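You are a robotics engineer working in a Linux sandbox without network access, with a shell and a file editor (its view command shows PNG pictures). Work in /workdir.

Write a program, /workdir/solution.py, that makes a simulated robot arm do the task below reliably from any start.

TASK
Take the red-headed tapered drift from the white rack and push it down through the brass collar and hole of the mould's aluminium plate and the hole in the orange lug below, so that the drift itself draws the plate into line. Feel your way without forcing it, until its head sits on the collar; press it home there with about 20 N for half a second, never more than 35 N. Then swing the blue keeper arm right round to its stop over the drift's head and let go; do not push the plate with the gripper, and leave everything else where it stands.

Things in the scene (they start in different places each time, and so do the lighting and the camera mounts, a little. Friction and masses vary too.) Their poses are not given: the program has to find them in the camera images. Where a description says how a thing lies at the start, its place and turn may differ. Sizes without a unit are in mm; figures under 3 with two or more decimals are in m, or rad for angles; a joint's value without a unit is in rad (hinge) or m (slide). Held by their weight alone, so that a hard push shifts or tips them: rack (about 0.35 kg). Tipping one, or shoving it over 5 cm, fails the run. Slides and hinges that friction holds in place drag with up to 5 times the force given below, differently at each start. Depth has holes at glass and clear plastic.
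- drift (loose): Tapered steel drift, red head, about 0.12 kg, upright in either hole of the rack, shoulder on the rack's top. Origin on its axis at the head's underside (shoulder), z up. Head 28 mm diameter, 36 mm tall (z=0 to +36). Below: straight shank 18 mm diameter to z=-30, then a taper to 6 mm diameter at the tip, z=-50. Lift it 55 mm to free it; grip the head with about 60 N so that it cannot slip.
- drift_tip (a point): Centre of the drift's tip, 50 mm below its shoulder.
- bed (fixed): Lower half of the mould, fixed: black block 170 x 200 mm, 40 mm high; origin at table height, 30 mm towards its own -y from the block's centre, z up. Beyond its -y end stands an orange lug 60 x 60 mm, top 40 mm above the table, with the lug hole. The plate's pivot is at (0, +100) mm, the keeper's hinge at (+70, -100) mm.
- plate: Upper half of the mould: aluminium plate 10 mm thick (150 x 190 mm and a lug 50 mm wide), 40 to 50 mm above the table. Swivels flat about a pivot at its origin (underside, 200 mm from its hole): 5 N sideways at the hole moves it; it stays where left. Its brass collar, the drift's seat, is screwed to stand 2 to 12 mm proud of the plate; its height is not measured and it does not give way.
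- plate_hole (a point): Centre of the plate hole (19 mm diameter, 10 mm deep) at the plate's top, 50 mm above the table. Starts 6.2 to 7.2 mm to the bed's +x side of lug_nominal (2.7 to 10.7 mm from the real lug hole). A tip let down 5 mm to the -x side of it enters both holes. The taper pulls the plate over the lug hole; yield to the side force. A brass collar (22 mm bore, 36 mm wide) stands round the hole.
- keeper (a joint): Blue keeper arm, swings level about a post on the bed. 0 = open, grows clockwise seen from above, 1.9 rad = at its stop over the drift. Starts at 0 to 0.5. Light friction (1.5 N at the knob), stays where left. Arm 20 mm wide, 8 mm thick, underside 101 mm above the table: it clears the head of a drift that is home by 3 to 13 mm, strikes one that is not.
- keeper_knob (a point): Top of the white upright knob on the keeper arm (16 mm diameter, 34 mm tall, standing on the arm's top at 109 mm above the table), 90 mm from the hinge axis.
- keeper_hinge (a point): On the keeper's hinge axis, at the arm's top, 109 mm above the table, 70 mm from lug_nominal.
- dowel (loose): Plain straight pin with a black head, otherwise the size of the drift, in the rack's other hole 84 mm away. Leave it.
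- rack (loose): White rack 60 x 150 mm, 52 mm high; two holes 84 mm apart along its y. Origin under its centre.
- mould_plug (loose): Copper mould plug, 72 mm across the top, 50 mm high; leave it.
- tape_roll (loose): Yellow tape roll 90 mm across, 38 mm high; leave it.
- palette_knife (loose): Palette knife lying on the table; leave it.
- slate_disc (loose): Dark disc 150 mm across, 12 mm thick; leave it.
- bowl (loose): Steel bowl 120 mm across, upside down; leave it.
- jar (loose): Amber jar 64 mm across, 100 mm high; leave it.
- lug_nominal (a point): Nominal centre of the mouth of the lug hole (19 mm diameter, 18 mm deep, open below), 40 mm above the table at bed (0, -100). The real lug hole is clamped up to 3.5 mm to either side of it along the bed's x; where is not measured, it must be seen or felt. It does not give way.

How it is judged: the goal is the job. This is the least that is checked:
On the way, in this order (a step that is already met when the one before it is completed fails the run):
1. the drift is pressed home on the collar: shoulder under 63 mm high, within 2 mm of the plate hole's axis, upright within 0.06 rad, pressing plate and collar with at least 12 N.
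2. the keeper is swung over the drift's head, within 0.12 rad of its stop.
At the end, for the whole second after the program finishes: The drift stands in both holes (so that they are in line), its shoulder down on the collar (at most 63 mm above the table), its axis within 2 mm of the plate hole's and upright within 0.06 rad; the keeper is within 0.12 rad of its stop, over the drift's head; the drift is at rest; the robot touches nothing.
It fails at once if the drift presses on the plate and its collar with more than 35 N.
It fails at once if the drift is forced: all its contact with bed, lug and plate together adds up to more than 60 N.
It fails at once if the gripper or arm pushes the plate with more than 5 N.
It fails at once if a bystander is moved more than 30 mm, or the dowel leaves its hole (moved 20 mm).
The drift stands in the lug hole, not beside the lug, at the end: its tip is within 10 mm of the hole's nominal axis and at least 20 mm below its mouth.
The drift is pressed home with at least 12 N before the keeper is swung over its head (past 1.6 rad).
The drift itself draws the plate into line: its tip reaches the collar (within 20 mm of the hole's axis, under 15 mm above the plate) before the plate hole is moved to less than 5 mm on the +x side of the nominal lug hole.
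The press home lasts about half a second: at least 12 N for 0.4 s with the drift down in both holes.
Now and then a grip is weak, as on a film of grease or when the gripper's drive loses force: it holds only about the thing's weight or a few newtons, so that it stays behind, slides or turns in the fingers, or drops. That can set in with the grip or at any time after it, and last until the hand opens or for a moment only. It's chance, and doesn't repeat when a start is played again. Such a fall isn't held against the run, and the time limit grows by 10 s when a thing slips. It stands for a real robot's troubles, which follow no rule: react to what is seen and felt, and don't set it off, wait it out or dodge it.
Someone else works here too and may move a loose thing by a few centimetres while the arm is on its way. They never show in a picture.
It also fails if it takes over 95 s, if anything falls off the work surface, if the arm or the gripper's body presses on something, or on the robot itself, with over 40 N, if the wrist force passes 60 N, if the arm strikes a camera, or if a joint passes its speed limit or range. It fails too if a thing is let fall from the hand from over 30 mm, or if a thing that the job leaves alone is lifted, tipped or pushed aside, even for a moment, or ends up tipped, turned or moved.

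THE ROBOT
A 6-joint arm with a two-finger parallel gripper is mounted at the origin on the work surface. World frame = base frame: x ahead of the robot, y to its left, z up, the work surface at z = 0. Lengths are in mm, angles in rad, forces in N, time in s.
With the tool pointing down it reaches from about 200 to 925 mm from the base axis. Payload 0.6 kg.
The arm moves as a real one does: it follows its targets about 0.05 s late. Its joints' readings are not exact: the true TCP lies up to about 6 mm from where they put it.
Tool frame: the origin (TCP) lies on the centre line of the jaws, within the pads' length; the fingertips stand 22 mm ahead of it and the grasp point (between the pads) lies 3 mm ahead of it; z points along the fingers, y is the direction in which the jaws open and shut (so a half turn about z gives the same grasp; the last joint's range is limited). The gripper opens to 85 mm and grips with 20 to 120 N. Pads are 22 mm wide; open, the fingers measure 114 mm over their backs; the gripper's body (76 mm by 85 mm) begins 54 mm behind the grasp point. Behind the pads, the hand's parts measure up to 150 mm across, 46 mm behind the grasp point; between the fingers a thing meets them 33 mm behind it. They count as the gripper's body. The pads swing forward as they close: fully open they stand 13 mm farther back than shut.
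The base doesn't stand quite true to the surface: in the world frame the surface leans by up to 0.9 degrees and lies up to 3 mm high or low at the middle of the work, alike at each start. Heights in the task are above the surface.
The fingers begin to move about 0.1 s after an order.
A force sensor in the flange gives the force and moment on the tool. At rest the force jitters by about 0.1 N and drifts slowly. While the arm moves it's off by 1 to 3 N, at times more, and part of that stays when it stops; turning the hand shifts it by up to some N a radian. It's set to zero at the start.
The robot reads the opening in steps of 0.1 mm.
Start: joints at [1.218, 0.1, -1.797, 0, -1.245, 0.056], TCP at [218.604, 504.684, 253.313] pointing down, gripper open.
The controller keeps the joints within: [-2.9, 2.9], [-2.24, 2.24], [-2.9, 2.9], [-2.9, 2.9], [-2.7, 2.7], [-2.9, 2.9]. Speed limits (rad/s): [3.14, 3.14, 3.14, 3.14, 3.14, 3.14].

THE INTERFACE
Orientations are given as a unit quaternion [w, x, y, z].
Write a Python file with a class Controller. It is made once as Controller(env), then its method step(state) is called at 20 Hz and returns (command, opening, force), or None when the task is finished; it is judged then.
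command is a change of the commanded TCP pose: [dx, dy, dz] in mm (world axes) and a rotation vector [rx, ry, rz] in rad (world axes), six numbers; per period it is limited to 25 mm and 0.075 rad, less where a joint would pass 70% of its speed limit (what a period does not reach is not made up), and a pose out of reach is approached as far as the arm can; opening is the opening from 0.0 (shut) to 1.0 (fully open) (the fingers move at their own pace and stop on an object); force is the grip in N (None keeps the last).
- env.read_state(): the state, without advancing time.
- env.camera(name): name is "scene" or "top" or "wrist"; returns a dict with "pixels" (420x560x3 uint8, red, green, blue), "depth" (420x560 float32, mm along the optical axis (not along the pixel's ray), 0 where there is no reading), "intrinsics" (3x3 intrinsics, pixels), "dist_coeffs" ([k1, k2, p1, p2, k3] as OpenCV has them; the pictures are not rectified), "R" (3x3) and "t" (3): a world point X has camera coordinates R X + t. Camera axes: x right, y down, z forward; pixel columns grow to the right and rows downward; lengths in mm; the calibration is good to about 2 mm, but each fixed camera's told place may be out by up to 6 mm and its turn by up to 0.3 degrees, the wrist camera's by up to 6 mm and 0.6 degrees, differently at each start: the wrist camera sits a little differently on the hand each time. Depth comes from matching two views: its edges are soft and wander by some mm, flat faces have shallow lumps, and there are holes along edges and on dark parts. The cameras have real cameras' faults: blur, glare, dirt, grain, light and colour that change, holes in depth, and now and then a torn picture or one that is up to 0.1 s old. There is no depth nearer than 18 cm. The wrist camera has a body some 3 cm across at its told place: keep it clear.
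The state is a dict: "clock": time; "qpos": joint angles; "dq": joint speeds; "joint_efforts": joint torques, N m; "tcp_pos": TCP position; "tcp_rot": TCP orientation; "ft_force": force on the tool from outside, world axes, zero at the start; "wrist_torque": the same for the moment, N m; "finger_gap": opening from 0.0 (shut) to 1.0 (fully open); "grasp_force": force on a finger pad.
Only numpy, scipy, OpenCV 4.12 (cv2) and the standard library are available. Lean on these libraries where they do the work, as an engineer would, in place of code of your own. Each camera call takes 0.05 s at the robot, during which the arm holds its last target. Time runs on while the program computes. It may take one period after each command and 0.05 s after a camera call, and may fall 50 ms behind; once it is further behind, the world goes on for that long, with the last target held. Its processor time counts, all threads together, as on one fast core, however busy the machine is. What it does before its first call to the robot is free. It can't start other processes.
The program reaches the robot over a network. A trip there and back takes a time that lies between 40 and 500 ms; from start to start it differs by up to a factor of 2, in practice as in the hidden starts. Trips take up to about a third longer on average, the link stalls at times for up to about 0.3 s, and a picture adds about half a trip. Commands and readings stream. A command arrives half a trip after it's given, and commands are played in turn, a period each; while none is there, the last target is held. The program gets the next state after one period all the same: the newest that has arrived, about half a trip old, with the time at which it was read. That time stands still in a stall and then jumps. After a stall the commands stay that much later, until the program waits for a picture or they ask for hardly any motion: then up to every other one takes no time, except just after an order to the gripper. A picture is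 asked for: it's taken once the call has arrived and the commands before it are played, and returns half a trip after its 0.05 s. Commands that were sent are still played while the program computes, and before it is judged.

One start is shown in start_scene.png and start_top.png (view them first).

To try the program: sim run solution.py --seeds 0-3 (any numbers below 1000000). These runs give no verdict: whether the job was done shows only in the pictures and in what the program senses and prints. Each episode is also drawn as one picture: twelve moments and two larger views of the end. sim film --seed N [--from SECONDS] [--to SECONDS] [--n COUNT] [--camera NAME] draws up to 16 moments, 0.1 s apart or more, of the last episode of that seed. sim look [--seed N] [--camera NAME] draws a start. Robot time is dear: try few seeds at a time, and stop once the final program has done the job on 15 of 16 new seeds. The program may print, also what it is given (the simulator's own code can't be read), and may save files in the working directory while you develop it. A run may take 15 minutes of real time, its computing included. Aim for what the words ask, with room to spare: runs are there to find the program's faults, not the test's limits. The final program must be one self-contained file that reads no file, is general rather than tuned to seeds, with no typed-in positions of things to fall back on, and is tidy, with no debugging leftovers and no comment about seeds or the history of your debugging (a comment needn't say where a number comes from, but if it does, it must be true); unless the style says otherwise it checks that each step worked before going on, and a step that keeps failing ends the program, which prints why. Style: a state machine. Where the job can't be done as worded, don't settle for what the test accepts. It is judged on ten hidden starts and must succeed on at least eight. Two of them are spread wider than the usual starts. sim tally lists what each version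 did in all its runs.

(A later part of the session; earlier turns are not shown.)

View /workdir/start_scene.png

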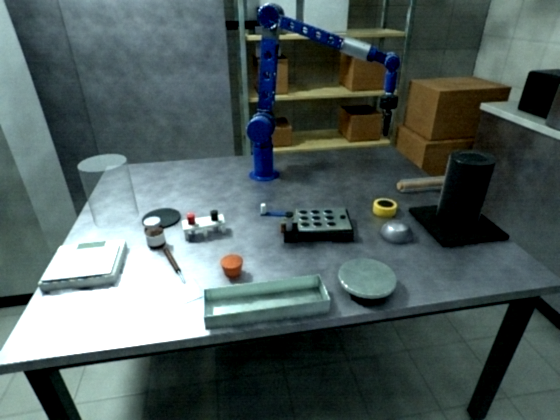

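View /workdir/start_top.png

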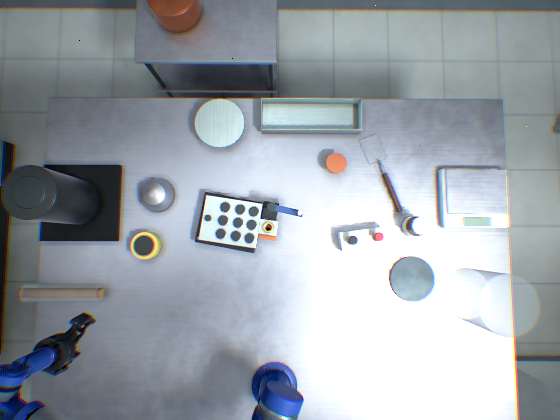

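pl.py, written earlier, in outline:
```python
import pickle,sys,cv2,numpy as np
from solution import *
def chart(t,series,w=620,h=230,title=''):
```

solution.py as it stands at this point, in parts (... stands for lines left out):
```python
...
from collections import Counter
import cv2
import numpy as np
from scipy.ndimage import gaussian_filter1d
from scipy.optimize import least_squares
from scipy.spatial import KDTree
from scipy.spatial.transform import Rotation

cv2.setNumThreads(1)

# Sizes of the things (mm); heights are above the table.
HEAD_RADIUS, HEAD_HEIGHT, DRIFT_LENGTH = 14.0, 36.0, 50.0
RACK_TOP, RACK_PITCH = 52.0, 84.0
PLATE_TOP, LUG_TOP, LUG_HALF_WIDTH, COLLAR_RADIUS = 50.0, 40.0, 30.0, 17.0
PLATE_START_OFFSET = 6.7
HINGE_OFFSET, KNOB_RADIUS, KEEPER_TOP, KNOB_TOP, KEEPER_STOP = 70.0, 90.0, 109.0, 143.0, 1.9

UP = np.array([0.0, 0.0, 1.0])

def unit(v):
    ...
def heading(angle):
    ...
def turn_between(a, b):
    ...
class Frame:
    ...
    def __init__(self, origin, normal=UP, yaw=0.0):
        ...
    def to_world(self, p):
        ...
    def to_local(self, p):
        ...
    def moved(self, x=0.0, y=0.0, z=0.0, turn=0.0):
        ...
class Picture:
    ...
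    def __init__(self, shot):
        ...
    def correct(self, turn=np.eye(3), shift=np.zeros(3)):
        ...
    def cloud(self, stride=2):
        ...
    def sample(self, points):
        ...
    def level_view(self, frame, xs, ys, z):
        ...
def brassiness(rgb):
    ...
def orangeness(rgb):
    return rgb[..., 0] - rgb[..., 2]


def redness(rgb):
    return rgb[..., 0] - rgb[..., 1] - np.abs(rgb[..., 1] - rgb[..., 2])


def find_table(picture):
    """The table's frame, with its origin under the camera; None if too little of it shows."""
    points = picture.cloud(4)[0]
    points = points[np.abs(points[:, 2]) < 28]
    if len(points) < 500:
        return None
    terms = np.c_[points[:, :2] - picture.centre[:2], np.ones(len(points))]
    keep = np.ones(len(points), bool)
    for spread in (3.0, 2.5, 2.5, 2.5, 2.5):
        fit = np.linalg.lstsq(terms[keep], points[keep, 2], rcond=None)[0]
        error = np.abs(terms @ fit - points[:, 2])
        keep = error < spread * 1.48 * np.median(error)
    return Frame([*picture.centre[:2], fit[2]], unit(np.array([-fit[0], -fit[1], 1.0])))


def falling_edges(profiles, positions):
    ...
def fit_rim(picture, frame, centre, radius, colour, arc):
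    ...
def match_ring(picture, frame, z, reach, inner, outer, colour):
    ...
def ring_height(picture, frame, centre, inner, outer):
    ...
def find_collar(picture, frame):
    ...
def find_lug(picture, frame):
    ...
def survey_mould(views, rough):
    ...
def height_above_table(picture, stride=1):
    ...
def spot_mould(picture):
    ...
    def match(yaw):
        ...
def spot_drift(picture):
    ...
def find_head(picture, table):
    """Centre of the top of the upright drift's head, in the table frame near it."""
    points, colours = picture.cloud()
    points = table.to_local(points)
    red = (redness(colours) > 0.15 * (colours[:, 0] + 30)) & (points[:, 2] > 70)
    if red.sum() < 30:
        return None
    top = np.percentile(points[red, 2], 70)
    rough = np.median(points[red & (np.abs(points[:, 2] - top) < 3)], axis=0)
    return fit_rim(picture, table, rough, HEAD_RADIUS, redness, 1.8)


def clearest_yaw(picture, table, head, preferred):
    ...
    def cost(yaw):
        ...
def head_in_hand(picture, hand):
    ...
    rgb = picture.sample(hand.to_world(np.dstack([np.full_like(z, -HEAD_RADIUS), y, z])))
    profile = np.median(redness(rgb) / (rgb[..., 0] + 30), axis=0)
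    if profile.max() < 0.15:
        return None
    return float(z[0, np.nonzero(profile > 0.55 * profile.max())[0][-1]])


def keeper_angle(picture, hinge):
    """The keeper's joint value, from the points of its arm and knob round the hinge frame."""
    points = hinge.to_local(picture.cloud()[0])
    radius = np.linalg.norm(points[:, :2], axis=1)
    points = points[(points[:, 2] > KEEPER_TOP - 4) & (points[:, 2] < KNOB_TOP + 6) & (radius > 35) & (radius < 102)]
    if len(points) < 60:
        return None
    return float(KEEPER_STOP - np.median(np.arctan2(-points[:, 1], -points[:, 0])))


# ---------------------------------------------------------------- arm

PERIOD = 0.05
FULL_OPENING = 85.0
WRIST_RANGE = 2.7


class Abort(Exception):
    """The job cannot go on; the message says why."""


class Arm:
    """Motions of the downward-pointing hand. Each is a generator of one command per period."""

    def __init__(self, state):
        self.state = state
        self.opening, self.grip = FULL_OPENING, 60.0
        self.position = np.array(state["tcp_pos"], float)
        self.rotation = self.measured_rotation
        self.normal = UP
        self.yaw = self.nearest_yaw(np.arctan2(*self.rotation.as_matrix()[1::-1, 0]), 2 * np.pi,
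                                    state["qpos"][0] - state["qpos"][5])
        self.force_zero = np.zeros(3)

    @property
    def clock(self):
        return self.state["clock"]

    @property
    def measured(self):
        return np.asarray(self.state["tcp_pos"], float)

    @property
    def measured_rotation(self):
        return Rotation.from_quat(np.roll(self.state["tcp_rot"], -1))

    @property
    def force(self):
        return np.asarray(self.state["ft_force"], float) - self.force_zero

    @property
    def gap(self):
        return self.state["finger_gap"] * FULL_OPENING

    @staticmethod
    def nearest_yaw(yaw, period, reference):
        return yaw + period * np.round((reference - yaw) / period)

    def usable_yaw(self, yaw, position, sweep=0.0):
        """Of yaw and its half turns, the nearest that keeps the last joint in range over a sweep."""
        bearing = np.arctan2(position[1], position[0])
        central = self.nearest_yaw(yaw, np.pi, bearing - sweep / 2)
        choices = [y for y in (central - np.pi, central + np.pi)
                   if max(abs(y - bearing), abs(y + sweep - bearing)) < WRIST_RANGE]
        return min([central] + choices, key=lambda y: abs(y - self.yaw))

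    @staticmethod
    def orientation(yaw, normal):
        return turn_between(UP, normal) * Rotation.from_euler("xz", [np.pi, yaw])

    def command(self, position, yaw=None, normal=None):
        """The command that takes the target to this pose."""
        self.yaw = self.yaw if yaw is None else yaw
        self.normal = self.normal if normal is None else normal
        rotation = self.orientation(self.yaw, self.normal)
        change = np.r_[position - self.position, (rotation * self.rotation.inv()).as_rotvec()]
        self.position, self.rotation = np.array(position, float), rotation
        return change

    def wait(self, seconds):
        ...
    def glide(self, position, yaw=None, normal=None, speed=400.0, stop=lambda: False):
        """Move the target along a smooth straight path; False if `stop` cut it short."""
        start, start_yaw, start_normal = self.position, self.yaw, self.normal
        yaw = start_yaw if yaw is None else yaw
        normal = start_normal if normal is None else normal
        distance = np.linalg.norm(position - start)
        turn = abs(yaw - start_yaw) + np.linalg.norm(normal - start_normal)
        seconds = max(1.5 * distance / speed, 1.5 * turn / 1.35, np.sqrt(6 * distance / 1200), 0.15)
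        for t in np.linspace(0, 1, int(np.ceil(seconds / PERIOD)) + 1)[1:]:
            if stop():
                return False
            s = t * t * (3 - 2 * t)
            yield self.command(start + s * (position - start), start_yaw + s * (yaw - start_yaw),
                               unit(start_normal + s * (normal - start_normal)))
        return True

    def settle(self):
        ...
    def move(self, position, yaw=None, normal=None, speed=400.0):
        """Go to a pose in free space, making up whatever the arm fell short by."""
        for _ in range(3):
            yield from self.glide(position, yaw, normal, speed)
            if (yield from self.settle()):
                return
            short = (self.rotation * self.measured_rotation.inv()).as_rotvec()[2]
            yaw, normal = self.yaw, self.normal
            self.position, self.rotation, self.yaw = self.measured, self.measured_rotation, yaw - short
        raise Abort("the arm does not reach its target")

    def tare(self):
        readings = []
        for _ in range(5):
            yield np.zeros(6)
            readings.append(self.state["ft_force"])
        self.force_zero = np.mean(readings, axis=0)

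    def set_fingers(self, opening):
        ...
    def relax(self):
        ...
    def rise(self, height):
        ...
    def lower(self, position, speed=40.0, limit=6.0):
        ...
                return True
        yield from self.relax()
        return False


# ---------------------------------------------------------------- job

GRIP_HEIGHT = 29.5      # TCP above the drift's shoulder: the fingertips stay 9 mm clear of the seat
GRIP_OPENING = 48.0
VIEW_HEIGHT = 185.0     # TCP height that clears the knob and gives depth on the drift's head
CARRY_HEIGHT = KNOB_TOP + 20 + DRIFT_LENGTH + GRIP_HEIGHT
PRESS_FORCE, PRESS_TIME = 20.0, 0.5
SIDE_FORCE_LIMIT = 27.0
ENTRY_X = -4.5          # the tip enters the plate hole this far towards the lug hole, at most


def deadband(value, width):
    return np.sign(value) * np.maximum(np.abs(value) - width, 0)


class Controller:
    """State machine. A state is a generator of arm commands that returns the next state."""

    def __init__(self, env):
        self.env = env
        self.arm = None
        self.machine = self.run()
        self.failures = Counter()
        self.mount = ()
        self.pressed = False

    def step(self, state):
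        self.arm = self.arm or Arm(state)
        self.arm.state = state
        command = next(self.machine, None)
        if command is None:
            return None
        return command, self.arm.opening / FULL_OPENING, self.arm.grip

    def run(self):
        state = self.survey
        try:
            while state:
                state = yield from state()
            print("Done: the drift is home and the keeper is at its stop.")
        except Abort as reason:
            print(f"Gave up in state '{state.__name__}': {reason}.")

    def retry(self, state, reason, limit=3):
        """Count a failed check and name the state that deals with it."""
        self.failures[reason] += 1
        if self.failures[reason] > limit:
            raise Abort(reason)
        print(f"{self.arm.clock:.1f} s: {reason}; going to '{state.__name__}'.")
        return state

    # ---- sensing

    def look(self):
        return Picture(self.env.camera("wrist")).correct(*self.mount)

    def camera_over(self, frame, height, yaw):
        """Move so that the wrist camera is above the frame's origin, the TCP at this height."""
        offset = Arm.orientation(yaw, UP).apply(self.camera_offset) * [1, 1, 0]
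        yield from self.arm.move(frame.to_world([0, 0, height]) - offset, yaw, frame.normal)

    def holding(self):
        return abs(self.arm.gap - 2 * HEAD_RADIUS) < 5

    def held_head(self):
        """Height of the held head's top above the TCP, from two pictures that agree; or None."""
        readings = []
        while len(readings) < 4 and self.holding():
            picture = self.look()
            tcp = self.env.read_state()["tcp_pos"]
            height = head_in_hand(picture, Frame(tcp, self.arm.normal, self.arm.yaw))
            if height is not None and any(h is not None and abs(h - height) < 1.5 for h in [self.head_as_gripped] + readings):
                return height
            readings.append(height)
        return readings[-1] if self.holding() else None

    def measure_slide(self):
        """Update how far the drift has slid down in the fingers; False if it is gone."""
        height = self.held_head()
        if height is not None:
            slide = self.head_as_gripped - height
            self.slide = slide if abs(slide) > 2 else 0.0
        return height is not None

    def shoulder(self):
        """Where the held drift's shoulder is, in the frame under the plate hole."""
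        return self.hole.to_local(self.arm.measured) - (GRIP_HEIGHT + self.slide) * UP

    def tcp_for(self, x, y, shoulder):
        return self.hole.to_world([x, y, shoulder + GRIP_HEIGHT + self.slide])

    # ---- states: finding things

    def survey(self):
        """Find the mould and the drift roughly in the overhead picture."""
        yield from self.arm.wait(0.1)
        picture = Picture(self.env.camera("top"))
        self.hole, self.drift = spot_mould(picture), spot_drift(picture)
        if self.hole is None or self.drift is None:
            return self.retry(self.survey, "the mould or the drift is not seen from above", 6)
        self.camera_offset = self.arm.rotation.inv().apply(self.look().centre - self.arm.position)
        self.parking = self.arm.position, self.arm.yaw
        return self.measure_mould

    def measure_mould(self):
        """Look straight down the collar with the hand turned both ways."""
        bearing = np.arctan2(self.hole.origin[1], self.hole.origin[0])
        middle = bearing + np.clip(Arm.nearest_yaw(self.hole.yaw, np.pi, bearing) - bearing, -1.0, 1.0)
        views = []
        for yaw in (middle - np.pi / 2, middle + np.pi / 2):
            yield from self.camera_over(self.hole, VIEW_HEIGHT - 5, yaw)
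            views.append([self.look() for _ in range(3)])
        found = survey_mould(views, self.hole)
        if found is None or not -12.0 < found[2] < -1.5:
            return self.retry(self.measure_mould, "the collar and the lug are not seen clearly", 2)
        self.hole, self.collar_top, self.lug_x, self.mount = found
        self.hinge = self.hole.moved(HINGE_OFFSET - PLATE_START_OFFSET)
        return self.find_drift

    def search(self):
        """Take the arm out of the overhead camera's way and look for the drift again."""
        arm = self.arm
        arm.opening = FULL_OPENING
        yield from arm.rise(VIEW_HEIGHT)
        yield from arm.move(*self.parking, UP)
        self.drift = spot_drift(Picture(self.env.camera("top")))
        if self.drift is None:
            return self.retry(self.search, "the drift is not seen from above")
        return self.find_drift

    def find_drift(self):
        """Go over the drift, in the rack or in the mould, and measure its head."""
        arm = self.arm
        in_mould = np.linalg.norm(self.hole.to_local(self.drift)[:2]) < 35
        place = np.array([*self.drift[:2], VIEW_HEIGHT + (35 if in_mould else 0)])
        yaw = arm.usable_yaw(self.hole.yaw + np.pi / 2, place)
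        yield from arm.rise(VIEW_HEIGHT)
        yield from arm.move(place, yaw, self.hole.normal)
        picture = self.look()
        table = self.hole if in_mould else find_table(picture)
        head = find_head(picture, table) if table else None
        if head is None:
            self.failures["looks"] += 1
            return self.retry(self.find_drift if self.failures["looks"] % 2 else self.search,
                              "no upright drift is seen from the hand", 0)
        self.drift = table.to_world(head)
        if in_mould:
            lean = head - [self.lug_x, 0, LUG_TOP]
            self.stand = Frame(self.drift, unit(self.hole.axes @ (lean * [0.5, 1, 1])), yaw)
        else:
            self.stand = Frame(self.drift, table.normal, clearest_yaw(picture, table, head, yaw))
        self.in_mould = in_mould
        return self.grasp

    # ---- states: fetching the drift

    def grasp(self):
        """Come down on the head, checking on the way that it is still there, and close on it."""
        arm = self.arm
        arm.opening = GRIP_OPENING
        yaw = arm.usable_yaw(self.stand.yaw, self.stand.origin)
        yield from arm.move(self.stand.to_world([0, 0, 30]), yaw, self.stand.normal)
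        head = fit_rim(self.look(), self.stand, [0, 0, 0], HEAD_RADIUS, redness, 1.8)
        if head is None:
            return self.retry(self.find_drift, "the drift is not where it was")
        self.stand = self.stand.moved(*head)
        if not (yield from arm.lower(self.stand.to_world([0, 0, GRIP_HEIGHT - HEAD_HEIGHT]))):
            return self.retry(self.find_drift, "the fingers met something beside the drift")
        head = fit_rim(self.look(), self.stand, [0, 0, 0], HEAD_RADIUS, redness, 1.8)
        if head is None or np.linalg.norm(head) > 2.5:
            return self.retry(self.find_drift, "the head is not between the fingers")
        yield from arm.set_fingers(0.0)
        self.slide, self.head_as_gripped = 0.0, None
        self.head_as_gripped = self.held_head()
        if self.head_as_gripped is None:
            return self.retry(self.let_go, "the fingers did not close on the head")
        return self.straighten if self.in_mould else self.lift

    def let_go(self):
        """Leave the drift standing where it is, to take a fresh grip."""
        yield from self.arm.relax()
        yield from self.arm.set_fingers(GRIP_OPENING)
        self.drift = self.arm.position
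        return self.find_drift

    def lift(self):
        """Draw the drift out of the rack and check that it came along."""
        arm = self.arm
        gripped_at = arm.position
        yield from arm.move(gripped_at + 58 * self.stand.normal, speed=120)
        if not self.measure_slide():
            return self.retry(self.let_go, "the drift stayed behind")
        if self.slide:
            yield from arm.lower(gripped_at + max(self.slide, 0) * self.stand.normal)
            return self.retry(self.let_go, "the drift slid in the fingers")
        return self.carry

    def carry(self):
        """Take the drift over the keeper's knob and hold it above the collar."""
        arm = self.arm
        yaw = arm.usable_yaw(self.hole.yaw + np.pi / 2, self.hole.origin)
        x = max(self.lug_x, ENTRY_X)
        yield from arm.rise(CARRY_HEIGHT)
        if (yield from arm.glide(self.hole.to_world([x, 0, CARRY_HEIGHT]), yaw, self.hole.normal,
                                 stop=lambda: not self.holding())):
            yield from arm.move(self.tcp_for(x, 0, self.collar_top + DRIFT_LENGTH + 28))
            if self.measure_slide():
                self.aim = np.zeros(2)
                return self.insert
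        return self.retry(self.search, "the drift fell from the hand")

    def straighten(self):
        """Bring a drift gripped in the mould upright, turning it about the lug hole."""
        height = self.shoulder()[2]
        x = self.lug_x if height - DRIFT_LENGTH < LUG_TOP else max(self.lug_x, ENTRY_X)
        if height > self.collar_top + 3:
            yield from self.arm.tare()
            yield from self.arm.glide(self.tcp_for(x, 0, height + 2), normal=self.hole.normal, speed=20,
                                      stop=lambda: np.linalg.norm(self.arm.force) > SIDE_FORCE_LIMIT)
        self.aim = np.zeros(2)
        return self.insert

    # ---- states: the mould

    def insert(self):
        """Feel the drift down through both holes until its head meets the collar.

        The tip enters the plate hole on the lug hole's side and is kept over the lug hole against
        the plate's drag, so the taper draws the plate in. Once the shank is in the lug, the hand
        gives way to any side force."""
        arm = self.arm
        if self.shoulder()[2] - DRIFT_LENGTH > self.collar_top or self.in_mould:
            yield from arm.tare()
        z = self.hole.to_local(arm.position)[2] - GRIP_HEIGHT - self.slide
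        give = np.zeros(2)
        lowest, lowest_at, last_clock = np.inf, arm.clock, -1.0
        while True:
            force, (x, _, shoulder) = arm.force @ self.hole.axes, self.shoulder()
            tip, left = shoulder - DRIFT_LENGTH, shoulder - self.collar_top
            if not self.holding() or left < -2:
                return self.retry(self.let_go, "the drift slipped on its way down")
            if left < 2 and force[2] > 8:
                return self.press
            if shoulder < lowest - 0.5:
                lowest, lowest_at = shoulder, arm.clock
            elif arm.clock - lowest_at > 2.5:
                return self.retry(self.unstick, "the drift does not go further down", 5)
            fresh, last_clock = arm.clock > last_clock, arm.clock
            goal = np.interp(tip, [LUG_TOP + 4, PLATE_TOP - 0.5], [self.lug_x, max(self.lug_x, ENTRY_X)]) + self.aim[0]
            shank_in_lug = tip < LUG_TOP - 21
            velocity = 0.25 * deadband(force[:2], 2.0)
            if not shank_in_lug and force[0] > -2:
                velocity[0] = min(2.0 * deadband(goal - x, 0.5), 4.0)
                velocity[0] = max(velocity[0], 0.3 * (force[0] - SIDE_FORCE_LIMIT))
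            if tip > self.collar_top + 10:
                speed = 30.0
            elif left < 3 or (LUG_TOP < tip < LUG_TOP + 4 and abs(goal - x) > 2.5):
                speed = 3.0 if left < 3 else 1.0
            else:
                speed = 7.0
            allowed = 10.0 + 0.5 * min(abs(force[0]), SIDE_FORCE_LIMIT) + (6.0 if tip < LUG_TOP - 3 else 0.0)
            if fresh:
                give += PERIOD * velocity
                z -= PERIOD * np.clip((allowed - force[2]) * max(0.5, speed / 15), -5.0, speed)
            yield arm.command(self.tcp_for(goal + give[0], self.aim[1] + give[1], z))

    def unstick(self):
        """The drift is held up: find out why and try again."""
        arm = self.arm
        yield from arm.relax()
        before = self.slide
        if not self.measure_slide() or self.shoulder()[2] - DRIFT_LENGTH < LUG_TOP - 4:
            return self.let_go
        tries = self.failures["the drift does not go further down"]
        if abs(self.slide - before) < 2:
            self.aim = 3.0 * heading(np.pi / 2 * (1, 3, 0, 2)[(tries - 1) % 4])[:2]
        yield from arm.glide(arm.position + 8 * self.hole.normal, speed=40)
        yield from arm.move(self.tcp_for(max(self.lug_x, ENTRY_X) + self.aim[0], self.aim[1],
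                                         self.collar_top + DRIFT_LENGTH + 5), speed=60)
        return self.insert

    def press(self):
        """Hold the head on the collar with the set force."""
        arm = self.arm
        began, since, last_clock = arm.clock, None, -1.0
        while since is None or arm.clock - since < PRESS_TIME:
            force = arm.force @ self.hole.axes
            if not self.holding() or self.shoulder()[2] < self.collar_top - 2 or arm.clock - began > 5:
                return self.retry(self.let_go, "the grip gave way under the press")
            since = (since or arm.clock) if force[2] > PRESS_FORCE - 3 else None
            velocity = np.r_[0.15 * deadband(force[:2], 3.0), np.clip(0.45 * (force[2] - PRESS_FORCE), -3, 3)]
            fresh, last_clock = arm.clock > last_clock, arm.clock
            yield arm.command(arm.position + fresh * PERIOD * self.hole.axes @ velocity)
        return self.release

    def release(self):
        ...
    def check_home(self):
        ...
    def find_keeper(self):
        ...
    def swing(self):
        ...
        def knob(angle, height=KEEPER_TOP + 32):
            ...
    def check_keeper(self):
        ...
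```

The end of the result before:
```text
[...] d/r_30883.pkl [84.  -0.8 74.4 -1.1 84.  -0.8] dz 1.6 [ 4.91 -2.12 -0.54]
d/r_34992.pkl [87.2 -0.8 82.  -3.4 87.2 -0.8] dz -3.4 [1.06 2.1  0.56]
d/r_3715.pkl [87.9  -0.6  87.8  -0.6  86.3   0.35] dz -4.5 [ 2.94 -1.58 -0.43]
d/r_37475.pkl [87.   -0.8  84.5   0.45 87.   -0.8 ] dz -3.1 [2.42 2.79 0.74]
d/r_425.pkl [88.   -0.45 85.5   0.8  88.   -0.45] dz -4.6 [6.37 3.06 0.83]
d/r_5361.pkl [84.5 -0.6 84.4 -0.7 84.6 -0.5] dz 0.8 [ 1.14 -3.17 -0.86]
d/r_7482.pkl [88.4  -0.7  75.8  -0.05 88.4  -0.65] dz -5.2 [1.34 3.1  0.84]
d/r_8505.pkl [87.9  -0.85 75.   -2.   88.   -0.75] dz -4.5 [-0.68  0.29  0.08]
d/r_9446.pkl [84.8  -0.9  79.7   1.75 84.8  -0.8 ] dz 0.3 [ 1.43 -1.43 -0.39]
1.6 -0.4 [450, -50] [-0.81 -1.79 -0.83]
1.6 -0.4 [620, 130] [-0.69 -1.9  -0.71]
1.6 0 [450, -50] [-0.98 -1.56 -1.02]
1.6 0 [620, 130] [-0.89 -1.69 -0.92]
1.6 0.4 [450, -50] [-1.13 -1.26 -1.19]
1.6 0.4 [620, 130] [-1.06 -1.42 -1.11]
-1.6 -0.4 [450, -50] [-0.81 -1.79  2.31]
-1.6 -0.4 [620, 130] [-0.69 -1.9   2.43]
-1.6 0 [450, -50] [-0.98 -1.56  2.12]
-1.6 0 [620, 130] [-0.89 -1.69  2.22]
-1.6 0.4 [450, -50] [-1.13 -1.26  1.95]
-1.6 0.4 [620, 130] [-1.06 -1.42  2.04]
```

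```bash
cd /workdir; python3 - <<'E'
s=open('solution.py').read()
a=s.index("def keeper_angle")
s=s[:a]+'''def finger_span(picture, hand):
    """The gap that the open fingertips seem to have; None unless both edges are clean."""
    y, x = np.meshgrid(np.arange(37, 50, 0.1), np.arange(-9, 9.5))
    span = 0.0
    for side in (1, -1):
        grey = picture.sample(hand.to_world(np.dstack([x, side * y, np.full_like(x, -9)]))).mean(axis=2)
        edge, strength = falling_edges(grey, y[0])
        if np.mean((np.abs(edge - np.median(edge)) < 0.5) & (strength > 6)) < 0.8:
            return None
        span += np.median(edge)
    return span


'''+s[a:]
open('solution.py','w').write(s)
E
cat solution.py - > probe3.py <<'E'
_C=Controller
class Controller(_C):
    def run(s):
        a=s.arm
        yield from a.wait(.1)
        print('span',[finger_span(s.look(),Frame(a.position,UP,a.yaw)) for _ in range(2)])
        yield from a.move(np.array([330,200,150.]),0.6)
        p=s.look(); print('span',finger_span(p,Frame(a.position,UP,a.yaw))); t=find_table(p)
        a.opening=28.
        c=t.to_local(a.position)
        yield from a.move(t.to_world([*c[:2],30]))
        yield from a.tare()
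        while a.force[2]<3 and t.to_local(a.position)[2]>10: yield a.command(a.position-UP*.2)
        print('touch at',t.to_local(a.measured)[2],a.gap)
        yield from a.move(a.position+20*UP)
E
sim run probe3.py --seeds 10-13 | grep -v drawn
```

```text
seed 10: ran (7.83 s)
  peaks (forces smoothed over 0.04 s; joint_speed as a share of its limit): {'wrist_N': 18.0, 'joint_speed': 0.23}
  printed:
    span [np.float64(84.40000000000015), np.float64(84.40000000000015)]
    span 84.80000000000015
    touch at 23.92674115773309 28.046018735362995
seed 11: ran (7.74 s)
  peaks (forces smoothed over 0.04 s; joint_speed as a share of its limit): {'wrist_N': 13.18, 'joint_speed': 0.23}
  printed:
    span [None, None]
    span None
    touch at 24.533828508559377 28.046018735362995
seed 12: ran (8.6 s)
  peaks (forces smoothed over 0.04 s; joint_speed as a share of its limit): {'wrist_N': 9.65, 'joint_speed': 0.23}
  printed:
    span [np.float64(88.4000000000002), np.float64(88.4000000000002)]
    span 88.60000000000021
    touch at 19.84913832574049 28.046018735362995
seed 13: ran (9.04 s)
  peaks (forces smoothed over 0.04 s; joint_speed as a share of its limit): {'wrist_N': 11.92, 'joint_speed': 0.23}
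  printed:
    span [np.float64(87.6000000000002), np.float64(87.6000000000002)]
    span 87.8000000000002
    touch at 18.72933700903408 28.046018735362995
4 run
```

```bash
cd /workdir; python3 - <<'E'
s=open('solution.py').read()
def rep(a,b,n=1):
    global s
    assert s.count(a)>=1,a
    s=s.replace(a,b) if n==0 else s.replace(a,b,n)
def between(a,b,new):
    global s
    i=s.index(a); j=s.index(b,i); s=s[:i]+new+s[j:]

between("def finger_span","def keeper_angle",'''def camera_advance(picture, hand):
    """How much nearer the fingertips the camera is than told, from the gap that the open fingers
    seem to have; None unless both their edges are clean."""
    y, x = np.meshgrid(np.arange(37, 50, 0.1), np.arange(-9, 9.5))
    span = 0.0
    for side in (1, -1):
        grey = picture.sample(hand.to_world(np.dstack([x, side * y, np.full_like(x, -9)]))).mean(axis=2)
        edge, strength = falling_edges(grey, y[0])
        if np.mean((np.abs(edge - np.median(edge)) < 0.5) & (strength > 3)) < 0.7:
            return None
        span += np.median(edge)
    advance = 1.5 * (span - 86.4)  # both figures from touching the table with the fingertips
    return advance if abs(advance) < 6 else None


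def find_lying_drift(picture, table):
    """Frame on the shoulder of a drift that lies level, x towards its tip; None if there is none."""
    points, colours = picture.cloud(1)
    points = table.to_local(points)
    red = points[is_red(colours)]
    if len(red) < 60:
        return None
    middle = np.r_[np.median(red[:, :2], axis=0), np.percentile(red[:, 2], 85) - HEAD_RADIUS]
    points = points[(np.linalg.norm(points - middle, axis=1) < 75) & (points[:, 2] > middle[2])]

    def misfit(pose):
        """Distance of each point from the drift's surface, and its place along the axis."""
        along = (points - pose[:3]) @ heading(pose[3])
        out = np.linalg.norm(points - pose[:3] - np.outer(along, heading(pose[3])), axis=1)
        head = np.maximum(out - HEAD_RADIUS, np.abs(along + HEAD_HEIGHT / 2) - HEAD_HEIGHT / 2)
        shank = np.maximum(out - np.interp(along, [30, DRIFT_LENGTH], [9, 3]),
                           np.abs(along - DRIFT_LENGTH / 2) - DRIFT_LENGTH / 2)
        return np.minimum(head, shank), along

    guesses = [np.r_[middle + HEAD_HEIGHT / 2 * heading(a), a] for a in np.radians(np.arange(0, 360, 6))]
    guess = max(guesses, key=lambda pose: np.sum(np.abs(misfit(pose)[0]) < 2.5))
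    points = points[misfit(guess)[0] < 6]
    pose = least_squares(lambda pose: misfit(pose)[0], guess, loss="soft_l1").x
    distance, along = misfit(pose)
    fits = np.abs(distance) < 2
    if fits.mean() < 0.7 or np.sum(fits & (along > 8)) < 80:
        return None
    return table.moved(*pose)


def hand_is_clear(points, position, rotation):
    """Whether the half-open hand can come straight down to this pose past the given points."""
    boxes = (((-13, -38, -43), (13, 38, 22)),        # fingers
             ((-22, -58, -60), (22, 58, -25)),       # knuckles
             ((-42, -46, -260), (42, 46, -50)),      # body and wrist
             ((40, -26, -145), (90, 20, -98)))       # camera
    columns = np.vstack([points - drop * UP for drop in range(0, 150, 15)])
    local = rotation.inv().apply(columns - position)
    return all(np.sum(((local > low) & (local < high)).all(axis=1)) < 4 for low, high in boxes)


''')
rep('''def find_table(''','''def is_red(rgb):
    return redness(rgb) > 0.22 * (rgb[..., 0] + 30)


def find_table(''')
rep('''(redness(colours) > 0.15 * (colours[:, 0] + 30)) & (points[:, 2] > 70)''','''is_red(colours) & (points[:, 2] > RACK_TOP + HEAD_HEIGHT - 5)''')
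rep("RACK_TOP, RACK_PITCH = 52.0, 84.0","RACK_TOP = 52.0")

# ---- arm
between("        self.rotation = self.measured_rotation\n","        self.force_zero = np","""        self.yaw = state["qpos"][0] - state["qpos"][5]
        self.adopt_measured_pose()
""")
rep('''        self.position = np.array(state["tcp_pos"], float)
''','')
rep('''    @staticmethod
    def nearest_yaw''','''    def adopt_measured_pose(self):
        self.position, self.rotation = self.measured, self.measured_rotation
        self.normal = -self.rotation.apply(UP)
        across = (turn_between(UP, self.normal).inv() * self.rotation).apply([1, 0, 0])
        self.yaw = self.nearest_yaw(np.arctan2(across[1], across[0]), 2 * np.pi, self.yaw)

    @staticmethod
    def nearest_yaw''')
rep('''    def command(self''','''    def tilted_yaw(self, yaw, normal, position):
        """Of yaw and its full turns, the one that the wrist can hold with this tilt; or None."""
        wrist = position + WRIST_LENGTH * normal
        bearing = np.arctan2(wrist[1], wrist[0])
        forearm = Rotation.from_euler("ZY", [bearing, FOREARM_PITCH])
        _, bend, roll = (forearm.inv() * self.orientation(yaw, normal)).as_euler("ZYZ")
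        roll = roll % (2 * np.pi) - np.pi
        yaw = self.nearest_yaw(yaw, 2 * np.pi, bearing - roll)
        return yaw if bend > 0.35 and max(abs(roll), abs(yaw - bearing)) < WRIST_RANGE else None

    def command(self''')
rep("WRIST_RANGE = 2.7\n","WRIST_RANGE = 2.7\nWRIST_LENGTH, FOREARM_PITCH = 210.0, 2.05  # rough: only for keeping clear of the wrist's limits\n")
rep("turn = abs(yaw - start_yaw) + np.linalg.norm(normal - start_normal)","turn = abs(yaw - start_yaw) + 2 * np.linalg.norm(normal - start_normal)")
between("            short = (self.rotation","        raise Abort(\"the arm","""            yaw, normal = self.yaw, self.normal
            self.adopt_measured_pose()
""")
rep('"""Motions of the downward-pointing hand. Each is a generator of one command per period."""','''"""Motions of the hand, each a generator of one command per period.

    A pose is a position, a yaw (never wrapped, so the last joint turns the intended way) and the
    normal that the hand points down along."""''')

# ---- job
between("GRIP_HEIGHT = 29.5","GRIP_OPENING","GRIP_HEIGHT = 30.5      # TCP above the drift's shoulder: the fingertips stay 9 mm clear of the seat\nGRIP_FORCE = 60.0\n")
rep("SIDE_FORCE_LIMIT = 27.0\n","SIDE_FORCE_LIMIT = 27.0\nPICK_UP_TILT = 0.52     # the hand leans this much to take a lying drift, and the rest of a right angle to stand it up\n")
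rep("        self.mount = ()\n        self.pressed = False\n","        self.mount = np.eye(3), np.zeros(3)\n        self.surroundings = None\n")
rep("def retry(self, state, reason, limit=3)","def retry(self, state, reason, limit=4)")
between("    def held_head","    # ---- states: finding",'''    def held_head(self, expected=None):
        """Height of the held head's top above the TCP, once two readings agree; or None."""
        readings = [expected]
        while len(readings) < 5 and self.holding():
            picture = self.look()
            height = head_in_hand(picture, Frame(self.env.read_state()["tcp_pos"], self.arm.normal, self.arm.yaw))
            if height is not None and any(other is not None and abs(other - height) < 1.5 for other in readings):
                return height
            readings.append(height)
        return None

    def measure_slide(self):
        """How far the drift has slid down in the fingers since it was last seen; None if it is gone."""
        height = self.held_head(self.head_seen)
        if height is None:
            return None
        if abs(self.head_seen - height) < 2:
            return 0.0
        slide, self.head_seen = self.head_seen - height, height
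        self.hold = self.hold + [0, 0, slide]
        return slide

    def shoulder(self):
        """Where the held drift's shoulder is, in the frame under the plate hole."""
        return self.hole.to_local(self.arm.measured + self.arm.rotation.apply(self.hold))

    def tcp_for(self, shoulder, rotation=None):
        """The TCP position that puts the held drift's shoulder there."""
        return self.hole.to_world(shoulder) - (self.arm.rotation if rotation is None else rotation).apply(self.hold)

    def above_collar(self, clearance):
        """The shoulder's place for the tip to stand this much above where it enters the collar."""
        return np.array([max(self.lug_x, ENTRY_X), 0, self.collar_top + DRIFT_LENGTH + clearance]) + self.aim

''')
rep('''        self.camera_offset = self.arm.rotation.inv().apply(self.look().centre - self.arm.position)
        self.parking = self.arm.position, self.arm.yaw
''','''        picture = self.look()
        self.camera_offset = arm.rotation.inv().apply(picture.centre - arm.position)
        advance = camera_advance(picture, Frame(arm.position, arm.normal, arm.yaw)) or 0.0
        self.mount = np.eye(3), -advance * picture.R @ arm.normal
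        self.parking = arm.position, arm.yaw
''')
rep('''        yield from self.arm.wait(0.1)
        picture = Picture(self.env.camera("top"))''','''        arm = self.arm
        yield from arm.wait(0.1)
        picture = Picture(self.env.camera("top"))''')
rep('''self.lug_x, self.mount = found
''','''self.lug_x, (turn, shift) = found
        self.mount = turn, self.mount[1] + shift
''')
between("    def search(self)","    # ---- states: fetching",'''    def search(self):
        """Take the arm out of the overhead camera's way and look for the drift again."""
        arm = self.arm
        arm.opening = GRIP_OPENING
        yield from arm.rise(CARRY_HEIGHT)
        arm.opening = FULL_OPENING
        yield from arm.glide(arm.position, normal=UP)
        yield from arm.move(*self.parking)
        picture = Picture(self.env.camera("top"))
        self.drift, self.surroundings = spot_drift(picture), height_above_table(picture)[0]
        if self.drift is None:
            return self.retry(self.search, "the drift is not seen from above")
        return self.find_drift

    def find_drift(self):
        """Go over the drift and see how it stands: in the rack, in the mould, or fallen."""
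        arm = self.arm
        self.in_mould = np.linalg.norm(self.hole.to_local(self.drift)[:2]) < 35
        place = np.array([*self.drift[:2], VIEW_HEIGHT + (35 if self.in_mould else 0)])
        yaw = arm.usable_yaw(self.hole.yaw + np.pi / 2, place)
        yield from arm.rise(VIEW_HEIGHT)
        yield from arm.move(place, yaw, self.hole.normal)
        for _ in range(3):
            picture = self.look()
            table = self.hole if self.in_mould else find_table(picture)
            if table is None:
                continue
            head = find_head(picture, table)
            if head is not None:
                self.drift, self.surroundings = table.to_world(head), None
                if not self.in_mould:
                    self.stand = Frame(self.drift, table.normal, clearest_yaw(picture, table, head, yaw))
                elif head[2] - HEAD_HEIGHT < SHANK_IN_LUG:
                    self.stand = Frame(self.drift, table.normal, yaw)
                else:
                    lean = (head - [self.lug_x, 0, LUG_TOP]) * [0.5, 1, 1]
                    self.stand = Frame(self.drift, unit(table.axes @ lean), yaw)
                return self.grasp
            self.stand = find_lying_drift(picture, table)
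            if self.stand and self.surroundings is not None:
                self.surroundings[:, 2] += table.origin[2]
                return self.pick_up
        return self.retry(self.search, "the drift is seen neither upright nor lying", 2)

''')
between("        yield from arm.set_fingers(0.0)\n        self.slide","    def let_go",'''        yield from arm.set_fingers(0.0)
        self.hold, self.aim, self.tilted = np.array([0, 0, GRIP_HEIGHT]), np.zeros(3), False
        self.head_seen = self.held_head()
        if self.head_seen is None:
            return self.retry(self.let_go, "the fingers did not close on the head")
        return self.straighten if self.in_mould else self.lift

''')
between("    def let_go","    # ---- states: the mould",'''    def let_go(self):
        """Leave the drift standing where it is, to take a fresh grip."""
        arm = self.arm
        yield from arm.relax()
        yield from arm.set_fingers(GRIP_OPENING)
        self.drift = arm.position + arm.rotation.apply(self.hold)
        yield from arm.glide(arm.position + 45 * arm.normal)
        return self.find_drift

    def lift(self):
        """Draw the drift out of the rack and check that it is held firmly."""
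        arm = self.arm
        gripped_at = arm.position
        yield from arm.move(gripped_at + 58 * arm.normal, speed=120)
        slide = self.measure_slide()
        if slide is None:
            return self.retry(self.let_go, "the drift stayed behind")
        if slide or arm.state["grasp_force"] < 0.75 * GRIP_FORCE:
            yield from arm.lower(gripped_at + max(slide, 0) * arm.normal)
            return self.retry(self.let_go, "the grip is weak")
        return self.carry

    def carry(self):
        """Take the drift over the keeper's knob and hold it above the collar."""
        arm = self.arm
        yaw = arm.usable_yaw(self.hole.yaw + np.pi / 2, self.hole.origin)
        yield from arm.rise(CARRY_HEIGHT)
        if (yield from arm.glide(self.hole.to_world([*self.above_collar(0)[:2], CARRY_HEIGHT]), yaw,
                                 self.hole.normal, stop=lambda: not self.holding())):
            yield from arm.move(self.tcp_for(self.above_collar(28)))
            if self.measure_slide() is not None:
                yield from arm.tare()
                return self.insert
        return self.retry(self.search, "the drift fell from the hand")

    def straighten(self):
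        """Bring a drift that leans in the mould upright over the lug hole."""
        arm = self.arm
        height = self.shoulder()[2]
        if height > SHANK_IN_LUG:
            x = self.lug_x if height - DRIFT_LENGTH < LUG_TOP else max(self.lug_x, ENTRY_X)
            yield from arm.glide(self.tcp_for([x, 0, height + 2], Arm.orientation(arm.yaw, self.hole.normal)),
                                 normal=self.hole.normal, speed=15,
                                 stop=lambda: np.linalg.norm(arm.force) > SIDE_FORCE_LIMIT)
        return self.insert

    def pick_up(self):
        """Take a lying drift by its head with the hand leaning back, so it can be turned upright."""
        arm, lying = self.arm, self.stand
        local = lying.to_local(self.surroundings)
        from_axis = np.hypot(deadband(local[:, 0] - 7, 43), local[:, 1])
        obstacles = self.surroundings[(local[:, 2] > 0) & (from_axis > 25) & (from_axis < 300)]
        self.surroundings = None
        sine, cosine = np.sin(PICK_UP_TILT), np.cos(PICK_UP_TILT)
        normal = lying.axes @ [-sine, 0, cosine]
        tcp_above_axis = 4 + 21.5 * cosine + 11 * sine - HEAD_RADIUS
        position = lying.to_world([-20, 0, 0]) + tcp_above_axis / cosine * normal
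        for self.camera_side in (0.0, np.pi):
            yaw = arm.tilted_yaw(lying.yaw + self.camera_side, normal, position)
            if yaw is not None and hand_is_clear(obstacles, position, Arm.orientation(yaw, normal)):
                break
        else:
            raise Abort("the fallen drift lies where the hand cannot take it")
        arm.opening = GRIP_OPENING
        yield from arm.glide(np.r_[position[:2], VIEW_HEIGHT + 10], yaw)
        yield from arm.glide(arm.position, normal=normal)
        yield from arm.move(position + 25 * UP)
        if not (yield from arm.lower(position, speed=25, limit=4)):
            return self.retry(self.search, "the fingers met something beside the fallen drift", 1)
        yield from arm.set_fingers(0.0)
        if not self.holding():
            return self.retry(self.search, "the fingers did not close on the fallen drift", 1)
        self.hold = arm.rotation.inv().apply(lying.origin - position) * [1, 0, 1]
        self.aim, self.tilted = np.zeros(3), True
        return self.stand_up

    def stand_up(self):
        """Turn the picked-up drift upright above the collar, the hand leaning out over the plate."""
        arm, hole = self.arm, self.hole
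        normal = hole.axes @ [0, np.cos(PICK_UP_TILT), np.sin(PICK_UP_TILT)]
        yaw = arm.tilted_yaw(hole.yaw + np.pi / 2 - self.camera_side, normal, hole.origin)
        if yaw is None:
            raise Abort("the wrist cannot stand the drift up in the mould")
        over = self.tcp_for(self.above_collar(0), Arm.orientation(yaw, normal))
        yield from arm.rise(CARRY_HEIGHT - 20)
        yield from arm.glide(arm.position, normal=hole.normal)
        if (yield from arm.glide(np.r_[over[:2], CARRY_HEIGHT - 20], yaw, stop=lambda: not self.holding())):
            yield from arm.glide(arm.position, normal=normal)
            yield from arm.move(over + 15 * hole.normal)
            yield from arm.tare()
        if not self.holding():
            return self.retry(self.search, "the drift fell from the hand")
        return self.insert

''')
between("    def insert(self)","    def press(self)",'''    def insert(self):
        """Feel the drift down through both holes until its head meets the collar.

        The tip enters the plate hole on the lug hole's side and is kept over the lug hole against
        the plate's drag, so the taper draws the plate in. Once the shank is in the lug, the hand
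        gives way to any side force. A tilted hand only stands the drift in the holes."""
        arm, hole = self.arm, self.hole
        side_limit = SIDE_FORCE_LIMIT / 3 if self.tilted else SIDE_FORCE_LIMIT
        target = hole.to_local(arm.position + arm.rotation.apply(self.hold))
        lowest, lowest_at = np.inf, arm.clock
        while True:
            force, (x, _, shoulder) = arm.force @ hole.axes, self.shoulder()
            tip, to_go = shoulder - DRIFT_LENGTH, shoulder - self.collar_top
            if not self.holding() or to_go < -2:
                return self.retry(self.let_go, "the drift slipped on its way down")
            if self.tilted and shoulder < SHANK_IN_LUG + 4:
                return self.let_go
            if to_go < 2 and force[2] > 8:
                return self.press
            if shoulder < lowest - 0.5:
                lowest, lowest_at = shoulder, arm.clock
            elif arm.clock - lowest_at > 2.0:
                return self.retry(self.unstick, STUCK, 5)

            velocity = np.r_[0.25 * deadband(force[:2], 2.0), 0.0]
            goal = np.interp(tip, [LUG_TOP + 5, PLATE_TOP + 0.5], [self.lug_x, max(self.lug_x, ENTRY_X)])
            astray = goal + self.aim[0] - x
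            if shoulder > SHANK_IN_LUG and force[0] > -2:
                velocity[0] = max(np.clip(2.0 * deadband(astray, 0.4), -5, 5), 0.3 * (force[0] - side_limit))

            if tip > self.collar_top + 10:
                speed = 30.0
            elif LUG_TOP < tip < LUG_TOP + 4 and abs(astray) > 3:
                speed = 1.0
            else:
                speed = 3.0 if to_go < 3 else 7.0
            push = (16.0 if tip < LUG_TOP - 3 else 11.0) + 0.3 * min(abs(force[0]), side_limit)
            velocity[2] = np.clip((force[2] - push) * max(0.5, speed / 15), -speed, 5.0)
            target += arm.fresh * PERIOD * velocity
            yield arm.command(self.tcp_for(target))

    def unstick(self):
        """The drift is held up: grip it afresh if it is in the holes, else aim anew."""
        arm = self.arm
        yield from arm.relax()
        slide = 0.0 if self.tilted else self.measure_slide()
        if slide is None or self.shoulder()[2] - DRIFT_LENGTH < LUG_TOP - 4:
            return self.let_go
        if not slide:
            self.aim = 3.0 * heading(np.pi / 2 * (1, 3, 0, 2, 1)[self.failures[STUCK] - 1])
        yield from arm.glide(arm.position + 8 * self.hole.normal, speed=40)
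        yield from arm.move(self.tcp_for(self.above_collar(5)), speed=60)
        yield from arm.tare()
        return self.insert

''')
rep("began, since, last_clock = arm.clock, None, -1.0","began, since = arm.clock, None")
rep("""            fresh, last_clock = arm.clock > last_clock, arm.clock
            yield arm.command(arm.position + fresh *""","""            yield arm.command(arm.position + arm.fresh *""")
rep("        self.arm.state = state\n","        self.arm.update(state)\n")
rep('''    @property
    def clock''','''    def update(self, state):
        """Take a new reading; it is not fresh while the link stalls."""
        self.fresh, self.state = state["clock"] > self.clock, state

    @property
    def clock''')
rep("        self.state = state\n","        self.state, self.fresh = state, True\n")
rep("self.opening, self.grip = FULL_OPENING, 60.0","self.opening = FULL_OPENING")
rep("self.arm.opening / FULL_OPENING, self.arm.grip","self.arm.opening / FULL_OPENING, GRIP_FORCE")
rep("ENTRY_X = -4.5 ","SHANK_IN_LUG = 69.0     # shoulder height below which the straight shank is in the lug hole\nSTUCK = \"the drift does not go further down\"\nENTRY_X = -4.5 ")
open('solution.py','w').write(s)
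E
cat > t5.py <<'E'
from pl import *
import glob,time
np.set_printoptions(precision=2,suppress=True)
for i in (1414,37475):
    sh,log,k=load(i); p=Picture(sh[-1][2]).correct(*k['mount']); t=find_table(p); t0=time.process_time(); f=find_lying_drift(p,t)
    print(find_head(p,t),f and (t.to_local(f.origin),f.yaw),time.process_time()-t0)
for f in sorted(glob.glob('d/r_*')):
    sh,log,k=pickle.load(open(f,'rb')); n,s,raw,st=sh[1]
    p=Picture(raw); R=Rotation.from_quat(np.roll(st['tcp_rot'],-1)).as_matrix()
    r=[]
    for n,s,raw,st2 in sh:
        if s=='find_drift':
            q=Picture(raw).correct(*k['mount']); t=find_table(q); r.append((find_head(q,t) is not None,find_lying_drift(q,t) is not None))
    print(f,camera_advance(p,Frame(st['tcp_pos'],-R[:,2],np.arctan2(R[1,0],R[0,0]))),r)
E
python3 t5.py
```

```text
None None 0.13553958100000008
None None 0.2545020659999999
d/r_13448.pkl 0.6000000000002643 []
d/r_1414.pkl 4.350000000000307 [(True, False), (False, False)]
d/r_26236.pkl 0.30000000000026006 []
d/r_28575.pkl 3.0000000000002984 [(True, False)]
d/r_2878.pkl 0.15000000000024727 [(True, False)]
d/r_30883.pkl -2.999999999999787 [(True, False), (True, False)]
d/r_34992.pkl 1.65000000000029 [(True, False), (True, False)]
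d/r_3715.pkl 2.40000000000029 [(True, False)]
d/r_37475.pkl 0.7500000000002558 [(True, False), (False, False)]
d/r_425.pkl None [(True, False), (True, False), (True, False)]
d/r_5361.pkl -2.8499999999997954 [(True, False), (True, False), (True, False)]
d/r_7482.pkl 2.850000000000307 [(True, False)]
d/r_8505.pkl 1.8000000000002814 [(True, False)]
d/r_9446.pkl -2.6999999999997826 [(True, False), (True, False)]
```

```bash
cd /workdir; cat > t6.py <<'E'
from pl import *
np.set_printoptions(precision=2,suppress=True)
sh,log,k=load(1414); p=Picture(sh[-1][2]).correct(*k['mount']); t=find_table(p)
P,C=p.cloud(1); P=t.to_local(P); m=is_red(C); print(m.sum(),np.percentile(P[m],[2,10,50,90,98],axis=0))
r=redness(p.rgb)/(p.rgb[...,0]+30); print(r[195,275:300:3],r[300,490:540:8],p.rgb[300,510],p.rgb[195,285])
import glob
for f in sorted(glob.glob('d/r_*')):
    sh,log,k=pickle.load(open(f,'rb')); raw=[x for x in sh if x[1] in('find_drift','approach_drift')][0][2]
    p=Picture(raw); t=find_table(p); P,C=p.cloud(1); P=t.to_local(P)
    sat=(C[:,0]-C[:,2]>40); ratio=redness(C)/(C[:,0]+30); hue=(C[:,1]-C[:,2])/np.maximum(C[:,0]-C[:,2],1)
    a=sat&(P[:,2]>80); b=sat&(abs(P[:,2]-49)<3); c=sat&(P[:,2]<22)
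    print(f,*[(np.percentile(ratio[m],[5,50,95]),np.percentile(hue[m],[5,50,95])) if m.sum()>30 else None for m in (a,b,c)])
E
python3 t6.py | sed 's/array//g'
```

```text
1751 [[ -26.82 -183.26   18.24]
 [ -22.35 -175.34   21.67]
 [  -9.27  -72.98   26.83]
 [ 140.29  -55.13   44.06]
 [ 153.31  -50.64   48.24]]
[0.54 0.52 0.47 0.44 0.33 0.29 0.41 0.47 0.35] [0.11 0.11 0.11 0.11 0.12 0.13 0.13] [249.6  172.4  125.76] [159.38  75.36  71.59]
d/r_13448.pkl (([0.36, 0.53, 0.54]), ([-0.03, -0.01,  0.  ])) (([0.11, 0.15, 0.2 ]), ([0.17, 0.27, 0.35])) (([0.03, 0.04, 0.05]), ([0.35, 0.36, 0.39]))
d/r_1414.pkl (([0.23, 0.45, 0.47]), ([0.04, 0.05, 0.13])) (([-0.15, -0.1 ,  0.23]), ([0.24, 0.65, 0.78])) (([0.13, 0.18, 0.2 ]), ([0.19, 0.25, 0.28]))
d/r_26236.pkl (([0.27, 0.48, 0.5 ]), ([0.02, 0.03, 0.11])) (([0.16, 0.17, 0.18]), ([0.3 , 0.31, 0.32])) None
d/r_28575.pkl (([0.33, 0.49, 0.5 ]), ([0.02, 0.03, 0.08])) (([0.11, 0.13, 0.14]), ([0.34, 0.35, 0.36])) None
d/r_2878.pkl (([0.27, 0.5 , 0.52]), ([-0.  ,  0.02,  0.05])) None None
d/r_30883.pkl (([0.31, 0.41, 0.47]), ([0.02, 0.05, 0.07])) (([0.14, 0.15, 0.16]), ([0.33, 0.34, 0.35])) None
d/r_34992.pkl (([0.36, 0.45, 0.47]), ([0.  , 0.03, 0.04])) None None
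d/r_3715.pkl (([0.3 , 0.39, 0.44]), ([-0.04, -0.01, -0.  ])) None None
d/r_37475.pkl (([0.35, 0.48, 0.5 ]), ([-0.01,  0.01,  0.01])) (([0.14, 0.2 , 0.22]), ([0.26, 0.28, 0.34])) None
d/r_425.pkl (([0.28, 0.4 , 0.46]), ([-0.06, -0.01,  0.  ])) None None
d/r_5361.pkl (([0.31, 0.41, 0.45]), ([-0.01,  0.01,  0.03])) None None
d/r_7482.pkl (([0.35, 0.41, 0.45]), ([-0.02,  0.  ,  0.  ])) None None
d/r_8505.pkl (([0.4 , 0.53, 0.54]), ([-0.03, -0.01, -0.  ])) None (([0.13, 0.14, 0.15]), ([0.24, 0.26, 0.28]))
d/r_9446.pkl (([0.32, 0.5 , 0.51]), ([-0.02,  0.01,  0.03])) (([0.14, 0.16, 0.17]), ([0.3 , 0.32, 0.34])) None
```

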